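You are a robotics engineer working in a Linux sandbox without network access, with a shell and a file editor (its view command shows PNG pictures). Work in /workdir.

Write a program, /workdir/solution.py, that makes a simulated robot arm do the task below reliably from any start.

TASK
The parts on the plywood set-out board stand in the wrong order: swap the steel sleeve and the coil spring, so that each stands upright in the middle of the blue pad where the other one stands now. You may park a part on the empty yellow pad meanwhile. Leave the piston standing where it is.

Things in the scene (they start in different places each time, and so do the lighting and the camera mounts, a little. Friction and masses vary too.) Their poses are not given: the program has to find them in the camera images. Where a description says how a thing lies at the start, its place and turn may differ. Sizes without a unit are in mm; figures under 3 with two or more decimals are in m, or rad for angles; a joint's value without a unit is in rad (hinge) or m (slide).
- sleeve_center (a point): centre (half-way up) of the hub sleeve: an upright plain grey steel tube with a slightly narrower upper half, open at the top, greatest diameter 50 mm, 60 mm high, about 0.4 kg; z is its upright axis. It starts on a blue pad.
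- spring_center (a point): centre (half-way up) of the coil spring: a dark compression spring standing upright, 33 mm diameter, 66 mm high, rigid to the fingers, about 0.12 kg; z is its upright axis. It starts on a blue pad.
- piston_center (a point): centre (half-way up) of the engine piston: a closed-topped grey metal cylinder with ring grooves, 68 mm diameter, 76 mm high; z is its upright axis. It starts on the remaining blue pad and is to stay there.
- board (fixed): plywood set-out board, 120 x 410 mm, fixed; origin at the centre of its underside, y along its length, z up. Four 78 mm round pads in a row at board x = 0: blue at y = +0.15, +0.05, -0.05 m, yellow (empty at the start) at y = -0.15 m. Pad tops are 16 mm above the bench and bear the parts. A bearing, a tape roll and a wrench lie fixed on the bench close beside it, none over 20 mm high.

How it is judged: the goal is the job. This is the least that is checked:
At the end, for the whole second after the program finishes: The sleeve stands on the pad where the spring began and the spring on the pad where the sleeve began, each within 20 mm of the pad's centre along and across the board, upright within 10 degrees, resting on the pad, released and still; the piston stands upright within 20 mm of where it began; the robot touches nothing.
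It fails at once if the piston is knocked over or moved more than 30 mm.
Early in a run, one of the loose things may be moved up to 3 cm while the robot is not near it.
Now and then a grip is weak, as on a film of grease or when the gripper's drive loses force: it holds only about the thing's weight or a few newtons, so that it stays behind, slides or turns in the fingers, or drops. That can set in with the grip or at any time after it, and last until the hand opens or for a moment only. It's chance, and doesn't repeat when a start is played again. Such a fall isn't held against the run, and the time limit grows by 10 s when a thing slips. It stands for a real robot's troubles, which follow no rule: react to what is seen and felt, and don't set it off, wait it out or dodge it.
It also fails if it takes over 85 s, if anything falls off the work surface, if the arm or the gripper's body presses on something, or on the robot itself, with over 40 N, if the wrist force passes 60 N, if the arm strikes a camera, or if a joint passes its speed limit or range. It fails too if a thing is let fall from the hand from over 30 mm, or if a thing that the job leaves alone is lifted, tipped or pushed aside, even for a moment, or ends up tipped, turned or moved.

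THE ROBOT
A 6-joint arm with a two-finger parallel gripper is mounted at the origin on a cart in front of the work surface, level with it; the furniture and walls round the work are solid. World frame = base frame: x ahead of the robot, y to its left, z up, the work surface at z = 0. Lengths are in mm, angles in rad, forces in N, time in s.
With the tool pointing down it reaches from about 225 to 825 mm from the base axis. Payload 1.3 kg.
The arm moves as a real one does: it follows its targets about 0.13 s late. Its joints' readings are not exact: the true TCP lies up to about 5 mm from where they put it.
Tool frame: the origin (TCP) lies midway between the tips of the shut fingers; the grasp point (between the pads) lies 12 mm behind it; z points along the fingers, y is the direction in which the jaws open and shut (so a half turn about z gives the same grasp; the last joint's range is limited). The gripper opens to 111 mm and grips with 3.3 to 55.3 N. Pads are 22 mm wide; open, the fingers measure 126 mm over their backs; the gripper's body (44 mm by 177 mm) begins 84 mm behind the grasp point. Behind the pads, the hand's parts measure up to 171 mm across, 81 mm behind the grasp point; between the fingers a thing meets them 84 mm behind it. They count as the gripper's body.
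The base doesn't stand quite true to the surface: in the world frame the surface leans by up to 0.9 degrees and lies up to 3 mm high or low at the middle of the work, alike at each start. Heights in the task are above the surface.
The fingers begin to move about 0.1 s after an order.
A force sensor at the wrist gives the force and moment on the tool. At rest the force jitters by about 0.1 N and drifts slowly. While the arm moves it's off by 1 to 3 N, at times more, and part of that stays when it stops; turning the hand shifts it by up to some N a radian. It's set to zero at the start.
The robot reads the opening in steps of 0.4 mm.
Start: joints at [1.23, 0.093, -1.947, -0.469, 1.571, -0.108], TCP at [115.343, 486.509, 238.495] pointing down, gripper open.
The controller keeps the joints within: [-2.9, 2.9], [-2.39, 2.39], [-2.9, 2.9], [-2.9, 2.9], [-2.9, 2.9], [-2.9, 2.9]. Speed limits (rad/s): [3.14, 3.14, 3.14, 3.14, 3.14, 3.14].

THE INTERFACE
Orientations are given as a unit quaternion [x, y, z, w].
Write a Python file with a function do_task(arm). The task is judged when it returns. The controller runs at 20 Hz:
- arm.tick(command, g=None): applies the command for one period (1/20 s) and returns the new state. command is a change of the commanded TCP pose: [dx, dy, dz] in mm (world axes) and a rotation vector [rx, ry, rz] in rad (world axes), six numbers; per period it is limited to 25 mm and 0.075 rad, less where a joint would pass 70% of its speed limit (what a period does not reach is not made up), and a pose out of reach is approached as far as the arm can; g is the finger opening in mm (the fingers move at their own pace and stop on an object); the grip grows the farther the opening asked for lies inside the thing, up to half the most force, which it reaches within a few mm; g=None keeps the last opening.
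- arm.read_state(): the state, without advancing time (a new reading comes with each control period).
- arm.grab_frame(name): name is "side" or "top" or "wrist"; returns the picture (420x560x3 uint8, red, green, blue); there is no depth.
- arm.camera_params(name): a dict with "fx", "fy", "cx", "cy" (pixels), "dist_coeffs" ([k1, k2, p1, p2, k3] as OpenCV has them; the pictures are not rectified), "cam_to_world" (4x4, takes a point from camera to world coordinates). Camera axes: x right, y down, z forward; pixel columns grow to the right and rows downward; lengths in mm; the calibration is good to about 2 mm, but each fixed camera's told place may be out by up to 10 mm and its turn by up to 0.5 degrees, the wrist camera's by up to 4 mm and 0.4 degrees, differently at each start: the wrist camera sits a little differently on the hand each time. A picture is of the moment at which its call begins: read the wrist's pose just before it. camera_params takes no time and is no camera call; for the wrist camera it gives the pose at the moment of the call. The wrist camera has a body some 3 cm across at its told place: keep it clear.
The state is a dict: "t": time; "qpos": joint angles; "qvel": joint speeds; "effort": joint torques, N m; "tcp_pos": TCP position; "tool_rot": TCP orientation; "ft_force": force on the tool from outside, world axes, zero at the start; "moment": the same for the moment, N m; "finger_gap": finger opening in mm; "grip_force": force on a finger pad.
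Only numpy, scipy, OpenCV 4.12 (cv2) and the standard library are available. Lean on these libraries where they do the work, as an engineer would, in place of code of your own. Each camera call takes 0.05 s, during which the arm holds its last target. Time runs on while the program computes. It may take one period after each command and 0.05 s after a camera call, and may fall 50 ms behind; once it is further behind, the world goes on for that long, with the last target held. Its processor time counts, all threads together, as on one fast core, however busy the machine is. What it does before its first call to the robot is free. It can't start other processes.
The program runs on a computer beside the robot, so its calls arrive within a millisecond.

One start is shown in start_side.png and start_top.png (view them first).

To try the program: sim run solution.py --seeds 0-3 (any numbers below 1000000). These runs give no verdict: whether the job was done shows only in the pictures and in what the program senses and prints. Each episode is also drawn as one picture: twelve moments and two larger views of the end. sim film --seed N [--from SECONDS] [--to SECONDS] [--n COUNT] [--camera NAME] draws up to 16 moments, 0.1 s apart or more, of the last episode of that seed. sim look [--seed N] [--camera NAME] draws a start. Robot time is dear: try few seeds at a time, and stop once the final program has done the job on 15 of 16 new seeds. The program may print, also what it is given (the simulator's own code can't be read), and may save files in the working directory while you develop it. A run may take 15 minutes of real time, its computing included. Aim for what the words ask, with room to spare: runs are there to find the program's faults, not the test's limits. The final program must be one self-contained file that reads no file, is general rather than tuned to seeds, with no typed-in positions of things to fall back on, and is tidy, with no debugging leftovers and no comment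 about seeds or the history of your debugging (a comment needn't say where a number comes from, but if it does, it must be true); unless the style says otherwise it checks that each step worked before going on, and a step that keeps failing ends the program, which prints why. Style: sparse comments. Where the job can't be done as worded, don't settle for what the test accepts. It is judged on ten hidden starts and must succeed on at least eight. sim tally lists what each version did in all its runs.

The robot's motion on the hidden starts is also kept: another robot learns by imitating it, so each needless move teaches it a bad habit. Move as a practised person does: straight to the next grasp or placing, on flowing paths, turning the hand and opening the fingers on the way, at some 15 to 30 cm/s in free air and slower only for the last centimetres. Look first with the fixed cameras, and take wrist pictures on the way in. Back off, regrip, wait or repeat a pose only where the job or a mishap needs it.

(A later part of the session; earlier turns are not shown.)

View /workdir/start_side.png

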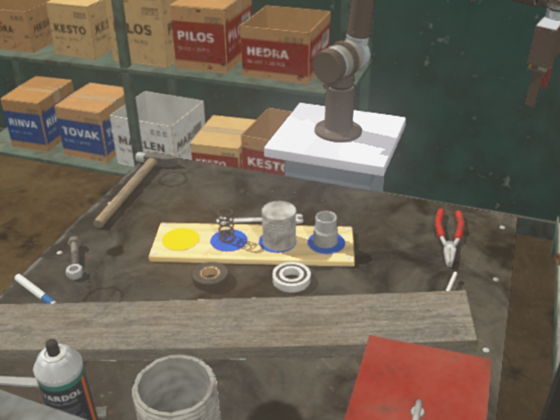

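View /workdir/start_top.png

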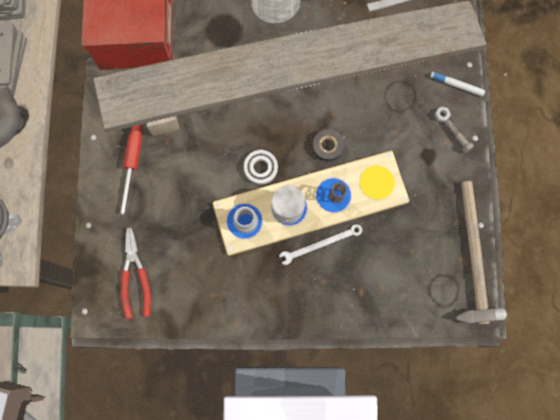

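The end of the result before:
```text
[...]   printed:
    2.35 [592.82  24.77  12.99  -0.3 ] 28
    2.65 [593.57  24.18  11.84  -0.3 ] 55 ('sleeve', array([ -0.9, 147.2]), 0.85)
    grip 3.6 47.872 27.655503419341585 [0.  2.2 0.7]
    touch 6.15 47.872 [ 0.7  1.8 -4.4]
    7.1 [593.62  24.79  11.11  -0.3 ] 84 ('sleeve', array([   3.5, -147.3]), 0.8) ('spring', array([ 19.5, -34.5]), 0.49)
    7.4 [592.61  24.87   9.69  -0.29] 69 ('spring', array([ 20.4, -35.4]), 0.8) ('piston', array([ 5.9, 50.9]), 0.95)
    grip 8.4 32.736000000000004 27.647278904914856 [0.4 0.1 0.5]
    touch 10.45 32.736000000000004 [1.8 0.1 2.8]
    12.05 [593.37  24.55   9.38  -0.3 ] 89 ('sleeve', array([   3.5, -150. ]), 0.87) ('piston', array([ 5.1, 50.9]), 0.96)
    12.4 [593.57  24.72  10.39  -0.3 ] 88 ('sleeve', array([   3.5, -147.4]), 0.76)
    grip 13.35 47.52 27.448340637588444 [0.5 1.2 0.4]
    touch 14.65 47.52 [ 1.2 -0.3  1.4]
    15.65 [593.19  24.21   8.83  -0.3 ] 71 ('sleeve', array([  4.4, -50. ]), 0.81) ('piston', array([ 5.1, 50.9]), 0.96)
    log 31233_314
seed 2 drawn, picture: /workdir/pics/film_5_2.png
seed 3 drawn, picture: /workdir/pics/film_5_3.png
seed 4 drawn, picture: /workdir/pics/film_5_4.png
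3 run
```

View /workdir/pics/film_5_4.png

```bash
cd /workdir; cat > dump.py <<'E'
import pickle,sys,numpy as np
from scipy.spatial.transform import Rotation as R
np.set_printoptions(precision=1,suppress=True,linewidth=200)
T,F=pickle.load(open(f'data/run_{sys.argv[1]}.pkl','rb'))
p=np.array([115.343, 486.509, 238.495])
for c,g,s in T:
    p=p+c[:3]
    if float(sys.argv[2])<=s['t']<=float(sys.argv[3]):print('%.2f'%s['t'],p,s['tcp_pos']-p,'v%3d'%(np.linalg.norm(c[:3])*20),s['ft_force'],(s['moment']*1000).round(),g,'%.1f %.1f'%(s['finger_gap'],s['grip_force']),np.degrees(R.from_quat(s['tool_rot']).apply([0,0,1])[:2]))
E
python3 dump.py 31233_314 2.6 11; sim film --seed 4 --camera wrist --from 3.4 --to 10.6 --n 16
```

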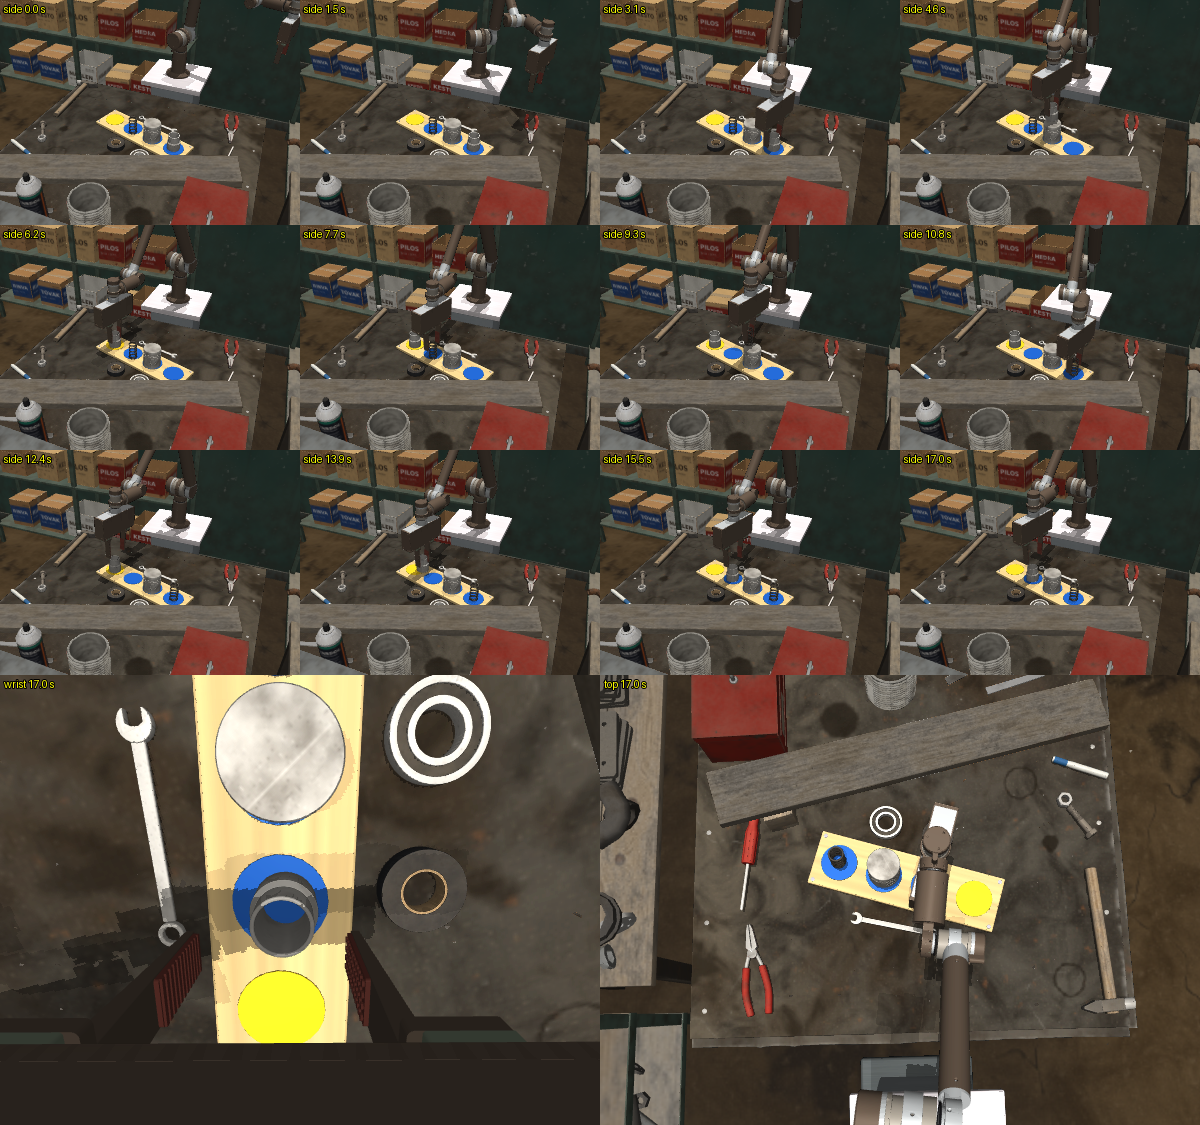

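```text
2.60 [626.2 172.7  94.8] [-21.6   5.6  19. ] v244 [-0.5 -0.3  0. ] [-18. -10.  -3.] 76 76.0 0.0 [-0.2 -0.6]
2.65 [631.2 169.7  85.5] [-19.    4.2  20.5] v218 [ 0.2 -0.2  0.5] [-11.  -6.   3.] 76 76.0 0.0 [-0.3 -0.4]
2.75 [634.5 167.6  76.8] [-11.8  -3.3  12.7] v190 [-0.1 -0.4 -1.3] [-53.   6.  -4.] 76 76.0 0.0 [-0.6 -0.6]
2.80 [636.4 166.3  69. ] [-9.9 -4.  15.1] v162 [-0.4 -0.5 -0.5] [-31.  -7.   9.] 76 76.0 0.0 [-0.5 -0.6]
2.85 [636.8 165.7  62.3] [-6.9 -3.2 16.3] v134 [ 0.5  0.3 -0.2] [  1. -40.  15.] 76 76.0 0.0 [-0.4 -0.3]
2.90 [636.6 165.6  56.7] [-4.8 -3.  14.9] v112 [0.4 0.4 0.2] [-27. -15.   7.] 76 76.0 0.0 [-0.4 -0.1]
2.95 [636.3 165.4  52.1] [-3.5 -3.5 12.5] v 92 [-0.2  0.8 -1.1] [-59.  22.  -2.] 76 76.0 0.0 [-0.5 -0.1]
3.00 [636.1 165.3  48.5] [-1.7 -3.7 10.8] v 72 [-0.   0.2 -1.5] [-48.  -0.  10.] 76 76.0 0.0 [-0.3 -0.2]
3.05 [635.9 165.2  45.9] [-0.  -3.1  9.5] v 50 [-0.  -0.1 -1.5] [-13.   1.   6.] 76 76.0 0.0 [-0.1 -0.2]
3.10 [635.9 165.1  44.7] [ 0.9 -2.2  7.4] v 24 [-0.2 -0.  -0.9] [-24.   5.  -7.] 76 76.0 0.0 [ 0.  -0.1]
3.15 [635.9 165.1  43.8] [ 1.3 -1.3  5.7] v 17 [ 0.   0.2 -0.6] [-20.  24.  10.] 76 76.0 0.0 [ 0.1 -0.1]
3.20 [635.9 165.1  43.8] [ 1.7 -0.3  4.1] v  0 [ 0.5 -0.1 -0.9] [-30.   2.   9.] None 76.0 0.0 [ 0.2 -0. ]
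3.25 [635.9 165.1  43.8] [1.8 1.  3.3] v  0 [ 0.4  0.3 -0.9] [-22.  -2.   3.] 32 76.0 0.0 [ 0.3 -0. ]
3.30 [635.9 165.1  43.8] [1.3 2.4 2.5] v  0 [ 0.5 -0.  -0.1] [-15.   5.   7.] 32 76.0 0.0 [ 0.2 -0. ]
3.35 [635.9 165.1  43.8] [0.4 4.5 1.8] v  0 [ 0.2  2.2 -0.3] [117.  61.  -2.] 32 72.5 0.0 [0.1 0.3]
3.40 [635.9 165.1  43.8] [0.4 2.7 1.3] v  0 [ 0.6 -0.  -0.7] [-35.  19.  13.] 32 66.2 0.0 [0.1 0.1]
3.45 [635.9 165.1  43.8] [0.6 1.3 1.1] v  0 [ 1.  -0.4 -0.6] [-30.   5.   0.] 32 58.8 0.0 [ 0.1 -0. ]
3.50 [635.9 165.1  43.8] [0.1 1.5 0.8] v  0 [-1.5 -0.3 -0.1] [-81. 341.  18.] 32 51.0 0.6 [0.  0.1]
3.55 [635.9 165.1  43.8] [0.1 2.1 0.7] v  0 [ 0.3  0.  -0.6] [-40.  -3.  -2.] 32 47.9 27.7 [0.1 0.2]
3.60 [635.9 165.1  43.8] [0.  2.2 0.7] v  0 [ 0.7  0.  -0.3] [-16. -11.   1.] None 47.9 27.7 [ 0.1 -0. ]
3.65 [635.9 165.1  45. ] [ 0.   2.1 -0.4] v 22 [ 0.4  0.2 -0.7] [-23. -31.   9.] None 47.9 27.7 [ 0.1 -0.1]
3.70 [635.9 165.1  47.4] [ 0.   2.1 -2.8] v 47 [ 0.3  0.  -0.4] [-39.  41.  13.] None 47.9 27.7 [0.1 0. ]
3.75 [635.9 165.1  51.7] [ 0.1  2.2 -7.1] v 86 [ 0.3  0.1 -0.2] [-27.  34.   9.] None 47.9 27.7 [0.1 0.1]
3.80 [635.8 164.8  57.8] [ -0.1   2.4 -13.3] v121 [2.  0.5 0.1] [  32. -364.    6.] None 47.9 27.6 [-0.1  0.1]
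3.85 [635.6 164.1  65.6] [ -2.3   2.3 -20.9] v156 [ 0.6  0.4 -2.2] [  30. -188.   -4.] None 47.9 27.6 [-0.6  0.1]
3.90 [635.2 162.9  75.1] [ -5.2   2.4 -29.4] v191 [-0.9  0.1 -6.9] [-8. 58. 15.] None 47.9 27.6 [-1.2 -0.1]
3.95 [634.7 161.1  86.3] [ -6.4   3.1 -35.6] v226 [-1.2  0.1 -6.6] [-17.  55.  -5.] None 47.9 27.6 [-1.5 -0.1]
4.00 [633.9 158.6  98.9] [ -6.    4.4 -39.1] v256 [-0.4 -0.7 -5.3] [12.  1.  4.] None 47.9 27.6 [-1.4 -0.1]
4.05 [633.1 155.9 110.3] [ -5.5   5.6 -40.2] v235 [-0.2  0.3 -5.8] [ 19. -34.  -7.] None 47.9 27.6 [-1.4 -0.1]
4.10 [631.7 151.5 119.9] [ -4.5   8.  -38.5] v212 [ 0.1  0.1 -5.4] [ 8. -6.  7.] None 47.9 27.6 [-1.4 -0.1]
4.15 [629.8 145.1 127.5] [ -2.8  11.8 -34.5] v202 [-0.5 -0.3 -4.1] [ 49. -29.   5.] None 47.9 27.6 [-1.2 -0. ]
4.20 [627.2 136.6 133.5] [ -0.7  16.7 -29.7] v214 [ 0.7  0.4 -3.6] [ 82. -60.  -1.] None 47.9 27.6 [-1.1  0. ]
4.25 [623.9 125.7 137.7] [  1.6  22.3 -24.7] v242 [-0.7  0.6 -5.1] [69. 78. -1.] None 47.9 27.6 [-1.   0.1]
4.30 [620.  112.8 140. ] [  5.5  28.2 -18.3] v273 [ 1.3  1.2 -5.3] [ 138. -115.   -1.] None 47.9 27.6 [-0.7  0.1]
4.35 [616.   99.5 140.6] [  8.3  31.9 -11.4] v279 [ 0.3  0.9 -3.3] [ 77. -66.   5.] None 47.9 27.6 [-0.3  0.2]
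4.40 [611.9  86.1 140.6] [ 9.6 33.5 -7.4] v279 [ 0.5  0.7 -2.4] [ 91. -91.  -5.] None 47.9 27.6 [-0.3  0.2]
4.45 [607.8  72.7 140.6] [ 9.  33.8 -6.4] v279 [ 0.1 -0.4 -3.5] [  9. -37.  -4.] None 47.9 27.6 [-0.5  0.1]
4.50 [603.8  59.3 140.6] [ 7.9 33.8 -7. ] v279 [-0.1  0.2 -4.7] [-16.  19.  -0.] None 47.9 27.6 [-0.8  0.1]
4.55 [599.7  46.  140.6] [ 7.6 33.9 -7.2] v279 [-0.1  0.9 -5.5] [-3. 31.  6.] None 47.9 27.6 [-0.9  0.1]
4.60 [595.7  32.6 140.5] [ 7.9 33.9 -6.7] v279 [-0.   0.2 -4.9] [ -4. -14.  12.] None 47.9 27.6 [-0.9  0.1]
4.65 [591.6  19.2 140.1] [ 8.1 33.8 -5.9] v279 [ 1.2  0.1 -4.2] [-24. -35.  -1.] None 47.9 27.6 [-0.8  0.1]
4.70 [587.6   5.9 139.5] [ 8.2 33.8 -5.2] v279 [ 0.5 -0.1 -3.9] [ -7. -10.  -2.] None 47.9 27.6 [-0.8  0.1]
4.75 [583.5  -7.5 138.6] [ 8.2 33.8 -4.5] v279 [ 0.9 -0.6 -3.5] [-22.  -3.  17.] None 47.9 27.6 [-0.8  0.2]
4.80 [579.5 -20.8 137.2] [ 8.2 33.8 -3.6] v279 [ 0.5 -0.5 -3. ] [ -8. -11.   6.] None 47.9 27.6 [-0.8  0.2]
4.85 [575.4 -34.  135.3] [ 8.3 33.7 -2.3] v279 [ 0.8  0.6 -2.7] [ -6. -18.  13.] None 47.9 27.6 [-0.8  0.2]
4.90 [571.5 -47.  131.8] [ 8.3 33.4  0.1] v279 [ 0.7  0.3 -4. ] [-8. -7. 22.] None 47.9 27.6 [-0.8  0.2]
4.95 [567.8 -59.2 126.2] [ 8.2 32.4  4. ] v279 [-0.8  0.5 -3.7] [-29.  13.  -2.] None 47.9 27.6 [-0.7  0.2]
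5.00 [564.4 -70.4 119. ] [ 8.  30.6  8.3] v273 [ 0.2  0.4 -3.4] [-37. -25.   2.] None 47.9 27.6 [-0.6  0.2]
5.05 [561.5 -79.9 111.2] [ 6.8 27.6 12.5] v254 [ 0.4  0.9 -5.4] [-27.   8.  12.] None 47.9 27.6 [-0.6  0.2]
5.10 [559.1 -88.  103.1] [ 6.1 23.3 17.3] v234 [-0.4  0.9 -3.9] [-28.  81.   7.] None 47.9 27.6 [-0.3 -0. ]
5.15 [557.  -95.   95.2] [ 6.  18.1 20.3] v214 [ 0.5  1.1 -3. ] [-55. -78.  -8.] None 47.9 27.6 [-0.1 -0.4]
5.20 [ 555.1 -101.    87.8] [ 4.4 13.4 20.4] v194 [-0.1 -0.8 -4.4] [-129.   24.   12.] None 47.9 27.6 [-0.2 -0.6]
5.25 [ 553.6 -106.1   80.9] [ 2.7  9.8 19.2] v174 [ 0.6 -0.1 -5.1] [-18.  38.  10.] None 47.9 27.6 [-0.3 -0.4]
5.30 [ 552.3 -110.2   74.5] [ 1.1  5.1 18. ] v154 [-0.3 -0.9 -4.5] [-171.   34.   -4.] None 47.9 27.6 [-0.4 -0.6]
5.35 [ 551.4 -113.3   68.6] [ 0.5  3.2 17.1] v134 [-1.  -0.6 -4.6] [-19.  32.  -5.] None 47.9 27.6 [-0.3 -0.5]
5.40 [ 550.8 -115.4   63.3] [ 0.3  2.5 15.9] v114 [-0.2  0.  -4.5] [-8.  3. -4.] None 47.9 27.6 [-0.2 -0.2]
5.45 [ 550.4 -116.7   58.8] [-0.3  1.3 14.3] v 94 [-0.4 -0.2 -5.2] [-32.  -3.  11.] None 47.9 27.6 [-0.2  0. ]
5.50 [ 550.2 -117.2   55.1] [-1.  -0.8 12.4] v 74 [ 0.  -0.2 -4.6] [-28.  26.   5.] None 47.9 27.6 [-0.2  0.1]
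5.55 [ 550.2 -117.3   52.4] [-1.7 -3.3 10.3] v 54 [-0.2 -0.1 -4.7] [-25.  27.   8.] None 47.9 27.6 [-0.2 -0.2]
5.60 [ 550.2 -117.3   50.6] [-2.2 -5.6  8.1] v 35 [ 0.1 -0.4 -4.4] [-146.   52.    4.] None 47.9 27.6 [-0.3 -0.6]
5.65 [ 550.2 -117.3   49.3] [-1.9 -5.1  6.1] v 25 [ 0.2 -0.1 -4.6] [-38.  -2.   6.] None 47.9 27.6 [-0.2 -0.4]
5.70 [ 550.2 -117.3   48.1] [-1.3 -3.4  4.9] v 25 [ 0.2 -0.3 -3.8] [-22.  26.  -2.] None 47.9 27.6 [-0.1 -0.2]
5.75 [ 550.2 -117.3   46.8] [-0.5 -1.4  4.3] v 25 [ 0.3  0.  -4.1] [-31.  15. -10.] None 47.9 27.6 [-0.  0.]
5.80 [ 550.2 -117.3   45.6] [0.3 0.8 4. ] v 25 [ 0.2 -0.1 -3.8] [-16.   6.  10.] None 47.9 27.6 [0.1 0.2]
5.85 [ 550.2 -117.3   44.3] [0.9 3.1 3.8] v 25 [-0.2  0.3 -4.2] [ 28. -22.  -6.] None 47.9 27.6 [0.1 0.4]
5.90 [ 550.2 -117.3   43.1] [1.1 4.2 3.6] v 25 [ 0.2  1.7 -3.9] [236. -30.   9.] None 47.9 27.6 [0.2 0.5]
5.95 [ 550.2 -117.3   41.8] [0.5 1.8 3.4] v 25 [-0.3 -0.4 -4.5] [-33.  21.   5.] None 47.9 27.6 [0.  0.1]
6.00 [ 550.2 -117.3   40.6] [-0.3 -0.9  3.4] v 25 [-0.  -0.6 -4.3] [-57.  17.  12.] None 47.9 27.6 [-0.1 -0.5]
6.05 [ 550.2 -117.3   39.3] [-0.3 -1.   3.3] v 25 [ 0.4  0.1 -4.4] [-15.   8.  13.] None 47.9 27.6 [-0.1 -0.4]
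6.10 [ 550.2 -117.3   38.1] [0.2 0.5 3.2] v 25 [-0.   0.2 -4.3] [-27.  11.  19.] None 47.9 27.6 [0.  0.1]
6.15 [ 550.2 -117.3   36.8] [0.7 1.8 3.4] v 25 [-1.6  1.1  0.7] [186. 481.  16.] None 47.9 27.7 [0.1 0.3]
6.20 [ 550.2 -117.3   40.2] [1.7 1.5 0. ] v 67 [-0.3  0.6  1.3] [ 28. 305.   4.] None 47.9 27.7 [ 0.2 -0.1]
6.25 [ 550.2 -117.3   40.2] [1.7 1.5 0.1] v  0 [-0.4 -0.  -0.2] [ 21. 154.  -1.] 76 47.9 27.7 [ 0.3 -0. ]
6.30 [ 550.2 -117.3   40.2] [1.8 1.4 0.1] v  0 [-0.5 -0.   0.1] [ 38. 172.  18.] 76 47.9 27.7 [0.3 0.1]
6.35 [ 550.2 -117.3   40.2] [1.8 1.5 0. ] v  0 [-0.1 -0.4 -0.7] [-47.  14.  -5.] 76 51.4 0.0 [0.3 0.1]
6.40 [ 550.2 -117.3   40.2] [1.8 1.9 0. ] v  0 [ 0.2 -0.4 -0.1] [-33.  21. -26.] 76 57.7 0.0 [0.3 0.1]
6.45 [ 550.2 -117.3   41.3] [ 1.4  2.2 -1.4] v 22 [ 0.1  0.1 -0.9] [-17.  21.  -4.] None 65.1 0.0 [0.2 0.1]
6.50 [ 550.2 -117.3   43.6] [ 0.9  1.6 -4.1] v 46 [ 0.1  0.2 -0.8] [-47.  -4.  -0.] None 71.8 0.0 [0.1 0.1]
6.55 [ 550.2 -117.3   47.9] [ 0.1  1.6 -8.7] v 84 [ 0.7 -0.2 -0.5] [-49. -18.  16.] None 74.6 0.0 [-0.1  0.1]
6.60 [ 550.2 -117.3   53.8] [ -1.7   1.8 -14.7] v119 [-0.3  0.3 -1.7] [-21.  32.  -5.] None 75.3 0.0 [-0.5  0.2]
6.65 [ 550.2 -117.3   61.5] [ -2.5   1.7 -19.4] v153 [ 0.4 -0.3 -1.2] [-27.  -4.  -1.] None 75.7 0.0 [-0.6  0.2]
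6.70 [ 550.4 -116.8   70.9] [ -3.7   1.3 -23.6] v187 [-0.  -0.3 -1.5] [-29.  30. -11.] None 76.0 0.0 [-0.6  0.3]
6.75 [ 551.3 -115.    81.7] [ -5.2  -0.3 -28. ] v220 [-0.6  0.3 -1.3] [-28.  10.   0.] None 76.0 0.0 [-0.7  0.3]
6.80 [ 553.2 -111.4   91.9] [ -6.8  -3.9 -29.7] v218 [-0.6  1.  -1.8] [-13.  30.   9.] None 76.0 0.0 [-0.7  0.3]
6.85 [ 555.9 -106.1  100. ] [ -8.6  -9.6 -28. ] v201 [-0.3  0.2 -1.1] [-38.  15.  10.] None 76.0 0.0 [-0.6  0.2]
6.90 [559.4 -99.1 106.4] [-10.6 -16.8 -24.4] v202 [ 0.6  0.4 -0.2] [-44.  26.  10.] None 76.0 0.0 [-0.6 -0.1]
6.95 [563.9 -90.2 111. ] [-13.2 -25.5 -20.2] v219 [0.5 0.5 0.7] [-34.  24.  18.] None 76.0 0.0 [-0.6 -0.4]
7.00 [569.4 -79.3 113.8] [-15.8 -33.  -15.9] v250 [ 0.  -2.2 -0. ] [-183.   65.   -6.] 59.0 76.0 0.0 [-0.6 -0.6]
7.05 [575.6 -67.1 114.8] [-17.4 -36.  -11.5] v275 [0.  0.  0.3] [-27.  32. -13.] 59.0 76.0 0.0 [-0.5 -0.5]
7.10 [581.8 -54.9 115.3] [-18.3 -38.   -8.4] v273 [-0.3 -0.4 -0.6] [-8.  6.  1.] 59.0 72.5 0.0 [-0.5 -0.5]
7.20 [587.3 -44.  114.2] [-13.2 -27.1  -0.4] v245 [-0.4 -0.4 -0.4] [-25.  11.  -8.] 59.0 61.6 0.0 [-0.2 -0.5]
7.25 [591.9 -34.9 111. ] [-12.3 -24.7   5.1] v214 [-0.   0.2 -0. ] [-29.  26.  14.] 59.0 59.8 0.0 [ 0.1 -0.4]
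7.30 [595.6 -27.4 105.8] [-11.1 -21.4   9.9] v195 [1.2 0.3 0.4] [11.  4.  0.] 59.0 59.1 0.0 [0.3 0.1]
7.35 [598.5 -21.5  98.7] [-10.5 -21.7  14.4] v193 [ 0.4 -0.5  0.3] [-29.  10.   9.] 59.0 59.1 0.0 [ 0.1 -0.4]
7.40 [600.5 -17.4  89.7] [ -8.9 -18.   18.6] v202 [ 0.  -0.2  0. ] [-21.  30.  -4.] 59.0 59.1 0.0 [-0.  -0.4]
7.50 [601.5 -15.1  80.6] [-5.6 -5.3 14.4] v189 [-0.8  0.8 -1.2] [45. 41. 17.] 59.0 59.1 0.0 [-0.2  0.4]
7.55 [601.9 -14.3  72.1] [-3.7 -4.8 17.9] v170 [ 0.5 -0.1  0.3] [-45.   3.  10.] 59.0 59.1 0.0 [-0.1  0.1]
7.60 [602.  -14.2  64.5] [-1.5 -3.4 19.8] v151 [0.3 0.3 0.7] [-32.  12.  -6.] 59.0 59.1 0.0 [ 0.1 -0. ]
7.65 [602.  -14.4  57.9] [ 0.2 -0.8 19.2] v131 [-0.   1.9 -0.7] [71. 15.  3.] 59.0 59.1 0.0 [0.1 0.2]
7.70 [601.9 -14.6  52.3] [ 2.1 -0.4 18.7] v112 [ 1.   0.3 -0.5] [-47.  -2.  -2.] 59.0 59.1 0.0 [0.3 0.1]
7.75 [601.9 -14.7  47.7] [ 3.2 -0.7 17.5] v 92 [ 0.7 -0.2 -0.5] [-35. -16.   8.] 59.0 59.1 0.0 [0.4 0. ]
7.80 [601.9 -14.8  44.1] [ 3.1 -0.7 14.8] v 71 [ 0.8 -0.1 -1.2] [-9.  6.  2.] 59.0 59.1 0.0 [0.4 0. ]
7.85 [601.9 -14.9  41.7] [ 2.7 -0.5 11.8] v 48 [ 0.4  0.  -0.7] [-33.  20.  -6.] 59.0 59.1 0.0 [0.3 0.1]
7.90 [601.9 -14.9  40.5] [ 2.2 -0.1  8.4] v 23 [ 0.7  0.9 -1. ] [ 4. 17. -7.] 59.0 59.1 0.0 [0.2 0.1]
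7.95 [601.9 -14.9  39.7] [ 1.7 -0.2  5.8] v 16 [-0.2  1.1 -1.1] [-24.  23.   6.] 59.0 59.1 0.0 [0.2 0.1]
8.00 [601.9 -14.9  39.7] [ 1.3 -0.3  3.6] v  0 [-0.1  0.6 -0.9] [-18.  19.   5.] None 59.1 0.0 [0.1 0.1]
8.05 [601.9 -14.9  39.7] [ 1.1 -0.3  2.2] v  0 [ 0.3  0.1 -0.9] [-27.  23.   3.] 21.0 59.1 0.0 [0.1 0.1]
8.10 [601.9 -14.9  39.7] [ 1.  -0.4  1.5] v  0 [-0.  -0.1 -0.9] [-13.  12.   6.] 21.0 59.1 0.0 [0.1 0.1]
8.15 [601.9 -14.9  39.7] [ 0.9 -0.4  1.2] v  0 [-0.  -0.  -0.7] [-7. 13. -8.] 21.0 55.6 0.0 [0.1 0. ]
8.20 [601.9 -14.9  39.7] [ 0.8 -0.5  0.9] v  0 [ 0.2  0.  -0.8] [-18.   7.   3.] 21.0 49.3 0.0 [0.1 0. ]
8.25 [601.9 -14.9  39.7] [ 0.6 -0.3  0.7] v  0 [ 0.3  0.2 -0.5] [-19.  -6.  13.] 21.0 41.9 0.0 [0.1 0. ]
8.30 [601.9 -14.9  39.7] [0.4 0.1 0.5] v  0 [ 0.   0.7 -0.3] [14. 51. -2.] 21.0 34.1 0.1 [0.1 0. ]
8.35 [601.9 -14.9  39.7] [0.4 0.1 0.5] v  0 [ 0.1  0.2 -0.6] [-22. -39.  11.] 21.0 32.7 27.6 [0.1 0. ]
8.40 [601.9 -14.9  39.7] [0.4 0.1 0.5] v  0 [-0.   0.3 -0.4] [-29. -13.  -0.] None 32.7 27.6 [0.1 0. ]
8.45 [601.9 -14.9  40.8] [ 0.4  0.1 -0.6] v 22 [ 0.1  0.3 -0.4] [-25.  40.   2.] None 32.7 27.6 [ 0.1 -0. ]
8.50 [601.9 -14.9  43.1] [ 0.4  0.1 -2.9] v 46 [-0.2  0.2 -0.3] [-13.  49.   4.] None 32.7 27.6 [0.1 0. ]
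8.55 [601.9 -14.8  47.3] [ 0.4  0.  -7.2] v 84 [ 0.1  0.2 -0.3] [-22.  39.   5.] None 32.7 27.6 [ 0.1 -0. ]
8.60 [601.9 -14.5  53.3] [ -0.1  -0.2 -13.1] v118 [ 1.4 -0.3 -0.1] [ -39. -263.   -4.] None 32.7 27.6 [-0.1  0. ]
8.65 [602.1 -13.8  60.9] [ -3.2  -0.6 -20.4] v152 [-0.1 -0.3 -2.8] [-41.  45.   5.] None 32.7 27.6 [-0.7  0.1]
8.70 [602.3 -12.6  70.1] [ -5.6  -1.3 -27.1] v186 [ 0.1  0.  -3.9] [-39.  25.   8.] None 32.7 27.6 [-1.1  0.1]
8.75 [602.6 -10.8  81. ] [ -6.8  -2.5 -31.6] v220 [-0.5  0.1 -3.3] [-41.  64.  -3.] None 32.7 27.6 [-1.1  0.1]
8.80 [603.1  -8.2  93.4] [ -6.9  -4.  -35.5] v252 [ 0.8  0.2 -2.3] [-42.   1.   1.] None 32.7 27.6 [-1.1  0.1]
8.85 [603.6  -5.4 104.8] [ -6.9  -5.4 -36.9] v236 [-0.4  0.6 -2.6] [-53.  17.   5.] None 32.7 27.6 [-1.1  0.1]
8.90 [604.4  -1.1 114.5] [ -6.9  -7.9 -35.4] v212 [ 0.4  0.8 -2.1] [-42.   1.  -8.] None 32.7 27.6 [-1. -0.]
8.95 [605.6   5.2 122.2] [ -6.8 -11.9 -31.7] v200 [ 1.   0.5 -1.5] [-38.  -2.   6.] None 32.7 27.6 [-0.9 -0.2]
9.00 [607.2  13.6 128.3] [ -7.  -17.6 -27.4] v209 [ 0.5 -0.4 -1.7] [-33.   1.   2.] None 32.7 27.6 [-0.8 -0.4]
9.05 [609.2  24.3 132.8] [ -7.7 -24.8 -23.2] v234 [-0.9 -0.5 -0.6] [-121.   22.    3.] None 32.7 27.6 [-0.8 -0.7]
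9.10 [611.6  37.1 135.4] [ -8.5 -32.2 -19. ] v265 [ 0.3 -0.4 -0.4] [-28.   7. -12.] None 32.7 27.6 [-0.8 -0.6]
9.15 [614.1  50.6 136.2] [ -9.1 -40.  -14.6] v275 [ 0.2 -3.1 -0.3] [-338.   14.    2.] None 32.7 27.6 [-0.8 -0.9]
9.20 [616.6  64.2 136.2] [ -9.1 -41.3 -11.2] v275 [-0.2  0.1 -0.6] [-36. -40.  -9.] None 32.7 27.6 [-0.7 -0.7]
9.25 [619.2  77.7 136.2] [ -9.9 -40.8  -8.5] v275 [ 0.4 -0.8 -3. ] [-28.  52.  -5.] None 32.7 27.6 [-0.8 -0.7]
9.30 [621.7  91.3 136.2] [ -9.6 -39.5  -4.9] v275 [ 0.3  0.1 -1.5] [-24.  43.   3.] None 32.7 27.6 [-0.5 -0.4]
9.35 [624.2 104.8 135.4] [ -8.6 -38.   -1.4] v275 [0.3 0.1 0. ] [-30. -28.   7.] None 32.7 27.6 [-0.2 -0.3]
9.40 [626.7 118.1 132.9] [ -8.7 -36.    1.7] v275 [-0.3  0.4 -1.5] [-22.   2.   0.] None 32.7 27.6 [-0.2 -0.1]
9.45 [628.9 129.9 128.4] [ -8.8 -32.5   5.4] v255 [ 0.4  0.1 -1.5] [-30.  -8.   0.] None 32.7 27.6 [-0.2 -0.1]
9.50 [630.7 139.6 122.1] [ -8.3 -27.5   9.8] v233 [ 0.   1.3 -1.4] [167.  16.  -0.] None 32.7 27.6 [-0.1  0.1]
9.55 [632.1 147.3 114.1] [ -7.8 -24.1  14.3] v225 [ 0.9  0.6 -0. ] [ 24. -17.   4.] None 32.7 27.6 [-0.2 -0. ]
9.60 [633.2 153.  104.5] [ -7.4 -19.9  18. ] v224 [ 0.2  0.3 -1. ] [-18. -14.   3.] None 32.7 27.6 [-0.3 -0.1]
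9.65 [634.  157.   94.8] [ -6.9 -14.8  20.3] v209 [ 0.2  0.2 -0.9] [34. -8.  7.] None 32.7 27.6 [-0.4 -0. ]
9.70 [634.6 160.3  86. ] [ -6.5 -11.2  20.7] v189 [-0.2  0.7 -1. ] [ 69.   1. -10.] None 32.7 27.6 [-0.4 -0. ]
9.75 [635.1 163.   77.9] [-6.3 -9.2 19.6] v170 [ 0.   0.5 -1.2] [33. 27.  3.] None 32.7 27.6 [-0.5 -0.1]
9.80 [635.5 165.1  70.7] [-5.7 -7.5 18.1] v150 [ 0.4 -0.8 -1.6] [-16.   1.  -7.] None 32.7 27.6 [-0.5 -0.1]
9.85 [635.8 166.7  64.3] [-4.8 -5.7 16.9] v131 [-0.2 -0.6 -1.9] [-15.  -2.  -0.] None 32.7 27.6 [-0.4 -0.1]
9.90 [636.  167.8  58.8] [-3.8 -4.2 15.6] v111 [-1.2 -0.1 -1.8] [ 4.  3. -9.] None 32.7 27.6 [-0.3 -0.1]
9.95 [636.1 168.4  54.2] [-2.9 -2.8 13.9] v 92 [-0.2 -0.5 -2.2] [-3.  8.  0.] None 32.7 27.6 [-0.3 -0.1]
10.00 [636.1 168.6  50.6] [-1.9 -1.7 12.1] v 73 [-0.3 -0.3 -1.8] [ -1.  12. -15.] None 32.7 27.6 [-0.2 -0. ]
10.05 [636.1 168.6  47.9] [-1.  -0.9 10.1] v 53 [-1.1  0.1 -2.4] [ 1. 18. -2.] None 32.7 27.6 [-0.1 -0. ]
10.10 [636.1 168.6  46.2] [-0.2 -0.4  8. ] v 34 [-0.2  0.4 -2.5] [ 1. 10.  6.] None 32.7 27.6 [-0. -0.]
10.15 [636.1 168.6  44.9] [ 0.5 -0.2  6.4] v 25 [-0.4  0.  -2.1] [-19.  10. -12.] None 32.7 27.6 [ 0.1 -0. ]
10.20 [636.1 168.6  43.7] [ 0.8 -0.2  5.5] v 25 [ 0.1  0.7 -1.6] [-5. 19.  6.] None 32.7 27.6 [ 0.1 -0. ]
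10.25 [636.1 168.6  42.4] [ 0.9 -0.2  4.8] v 25 [ 0.2  0.4 -2. ] [-4. 10. 15.] None 32.7 27.6 [ 0.1 -0. ]
10.30 [636.1 168.6  41.2] [ 0.7 -0.2  4.3] v 25 [-0.2  0.1 -2. ] [-36.  19.  -4.] None 32.7 27.6 [ 0.1 -0. ]
10.35 [636.1 168.6  39.9] [ 0.7 -0.2  4.1] v 25 [ 0.   0.1 -2.3] [-40.  35.  -1.] None 32.7 27.6 [ 0.1 -0. ]
10.40 [636.1 168.6  38.7] [ 0.9 -0.2  4.4] v 25 [-0.3  0.3 -1.1] [-29.  22.   7.] None 32.7 27.6 [ 0.2 -0. ]
10.45 [636.1 168.6  37.4] [1.8 0.1 5.6] v 25 [-1.4 -0.3  2.5] [-55. 339.  34.] None 32.7 27.7 [0.3 0. ]
10.50 [636.1 168.6  43. ] [ 2.5  0.2 -0. ] v111 [-1.9 -0.6  5. ] [-80. 476.  17.] None 32.7 27.7 [0.5 0.1]
10.55 [636.1 168.6  43. ] [ 2.5  0.2 -0. ] v  0 [-1.2 -0.2  4.5] [-37. 377.   9.] 59.0 32.7 27.7 [0.5 0.1]
10.60 [636.1 168.6  43. ] [ 2.5  0.2 -0. ] v  0 [-0.4 -0.2  4. ] [-37. 191.  -5.] 59.0 32.7 27.7 [0.5 0.1]
10.65 [636.1 168.6  43. ] [ 1.2 -0.1 -1.4] v  0 [-0.2 -0.4 -0. ] [ 2. -8. -3.] 59.0 36.3 0.0 [0.2 0. ]
10.70 [636.1 168.6  43. ] [-1.1 -0.6 -3.8] v  0 [-0.4 -0.3 -2.1] [-27.  62.  -2.] 59.0 42.6 0.0 [-0.3 -0.1]
10.75 [636.1 168.6  44.1] [-0.9 -0.4 -4.2] v 22 [-0.1 -0.2 -1.2] [-20.  13.  -5.] None 50.0 0.0 [-0.2 -0.1]
10.80 [636.1 168.6  46.4] [-0.5 -0.4 -5.9] v 45 [ 0.3 -0.4  0.3] [-29.  -4.  -2.] None 55.6 0.0 [-0.1 -0. ]
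10.85 [636.1 168.6  50.5] [ -2.   -0.7 -11.7] v 83 [ 0.1  0.3 -1.2] [-20. -11.  -2.] None 57.7 0.0 [-0.5 -0.1]
10.90 [636.1 168.6  56.4] [ -3.5  -0.9 -17.7] v117 [-0.7  0.2 -2.1] [-13.  37.   7.] None 58.4 0.0 [-0.8 -0.2]
10.95 [636.1 168.6  63.9] [ -3.8  -0.9 -21.6] v150 [ 0.7  0.3 -1. ] [-23. -13.  -5.] None 58.8 0.0 [-0.8 -0.2]
11.00 [636.  168.3  73.1] [ -4.2  -0.8 -25.2] v183 [ 0.2  0.4 -1.1] [-34.  30.  11.] None 58.8 0.0 [-0.8 -0.2]
picture: /workdir/pics/part_0_4.png
```

View /workdir/pics/part_0_4.png

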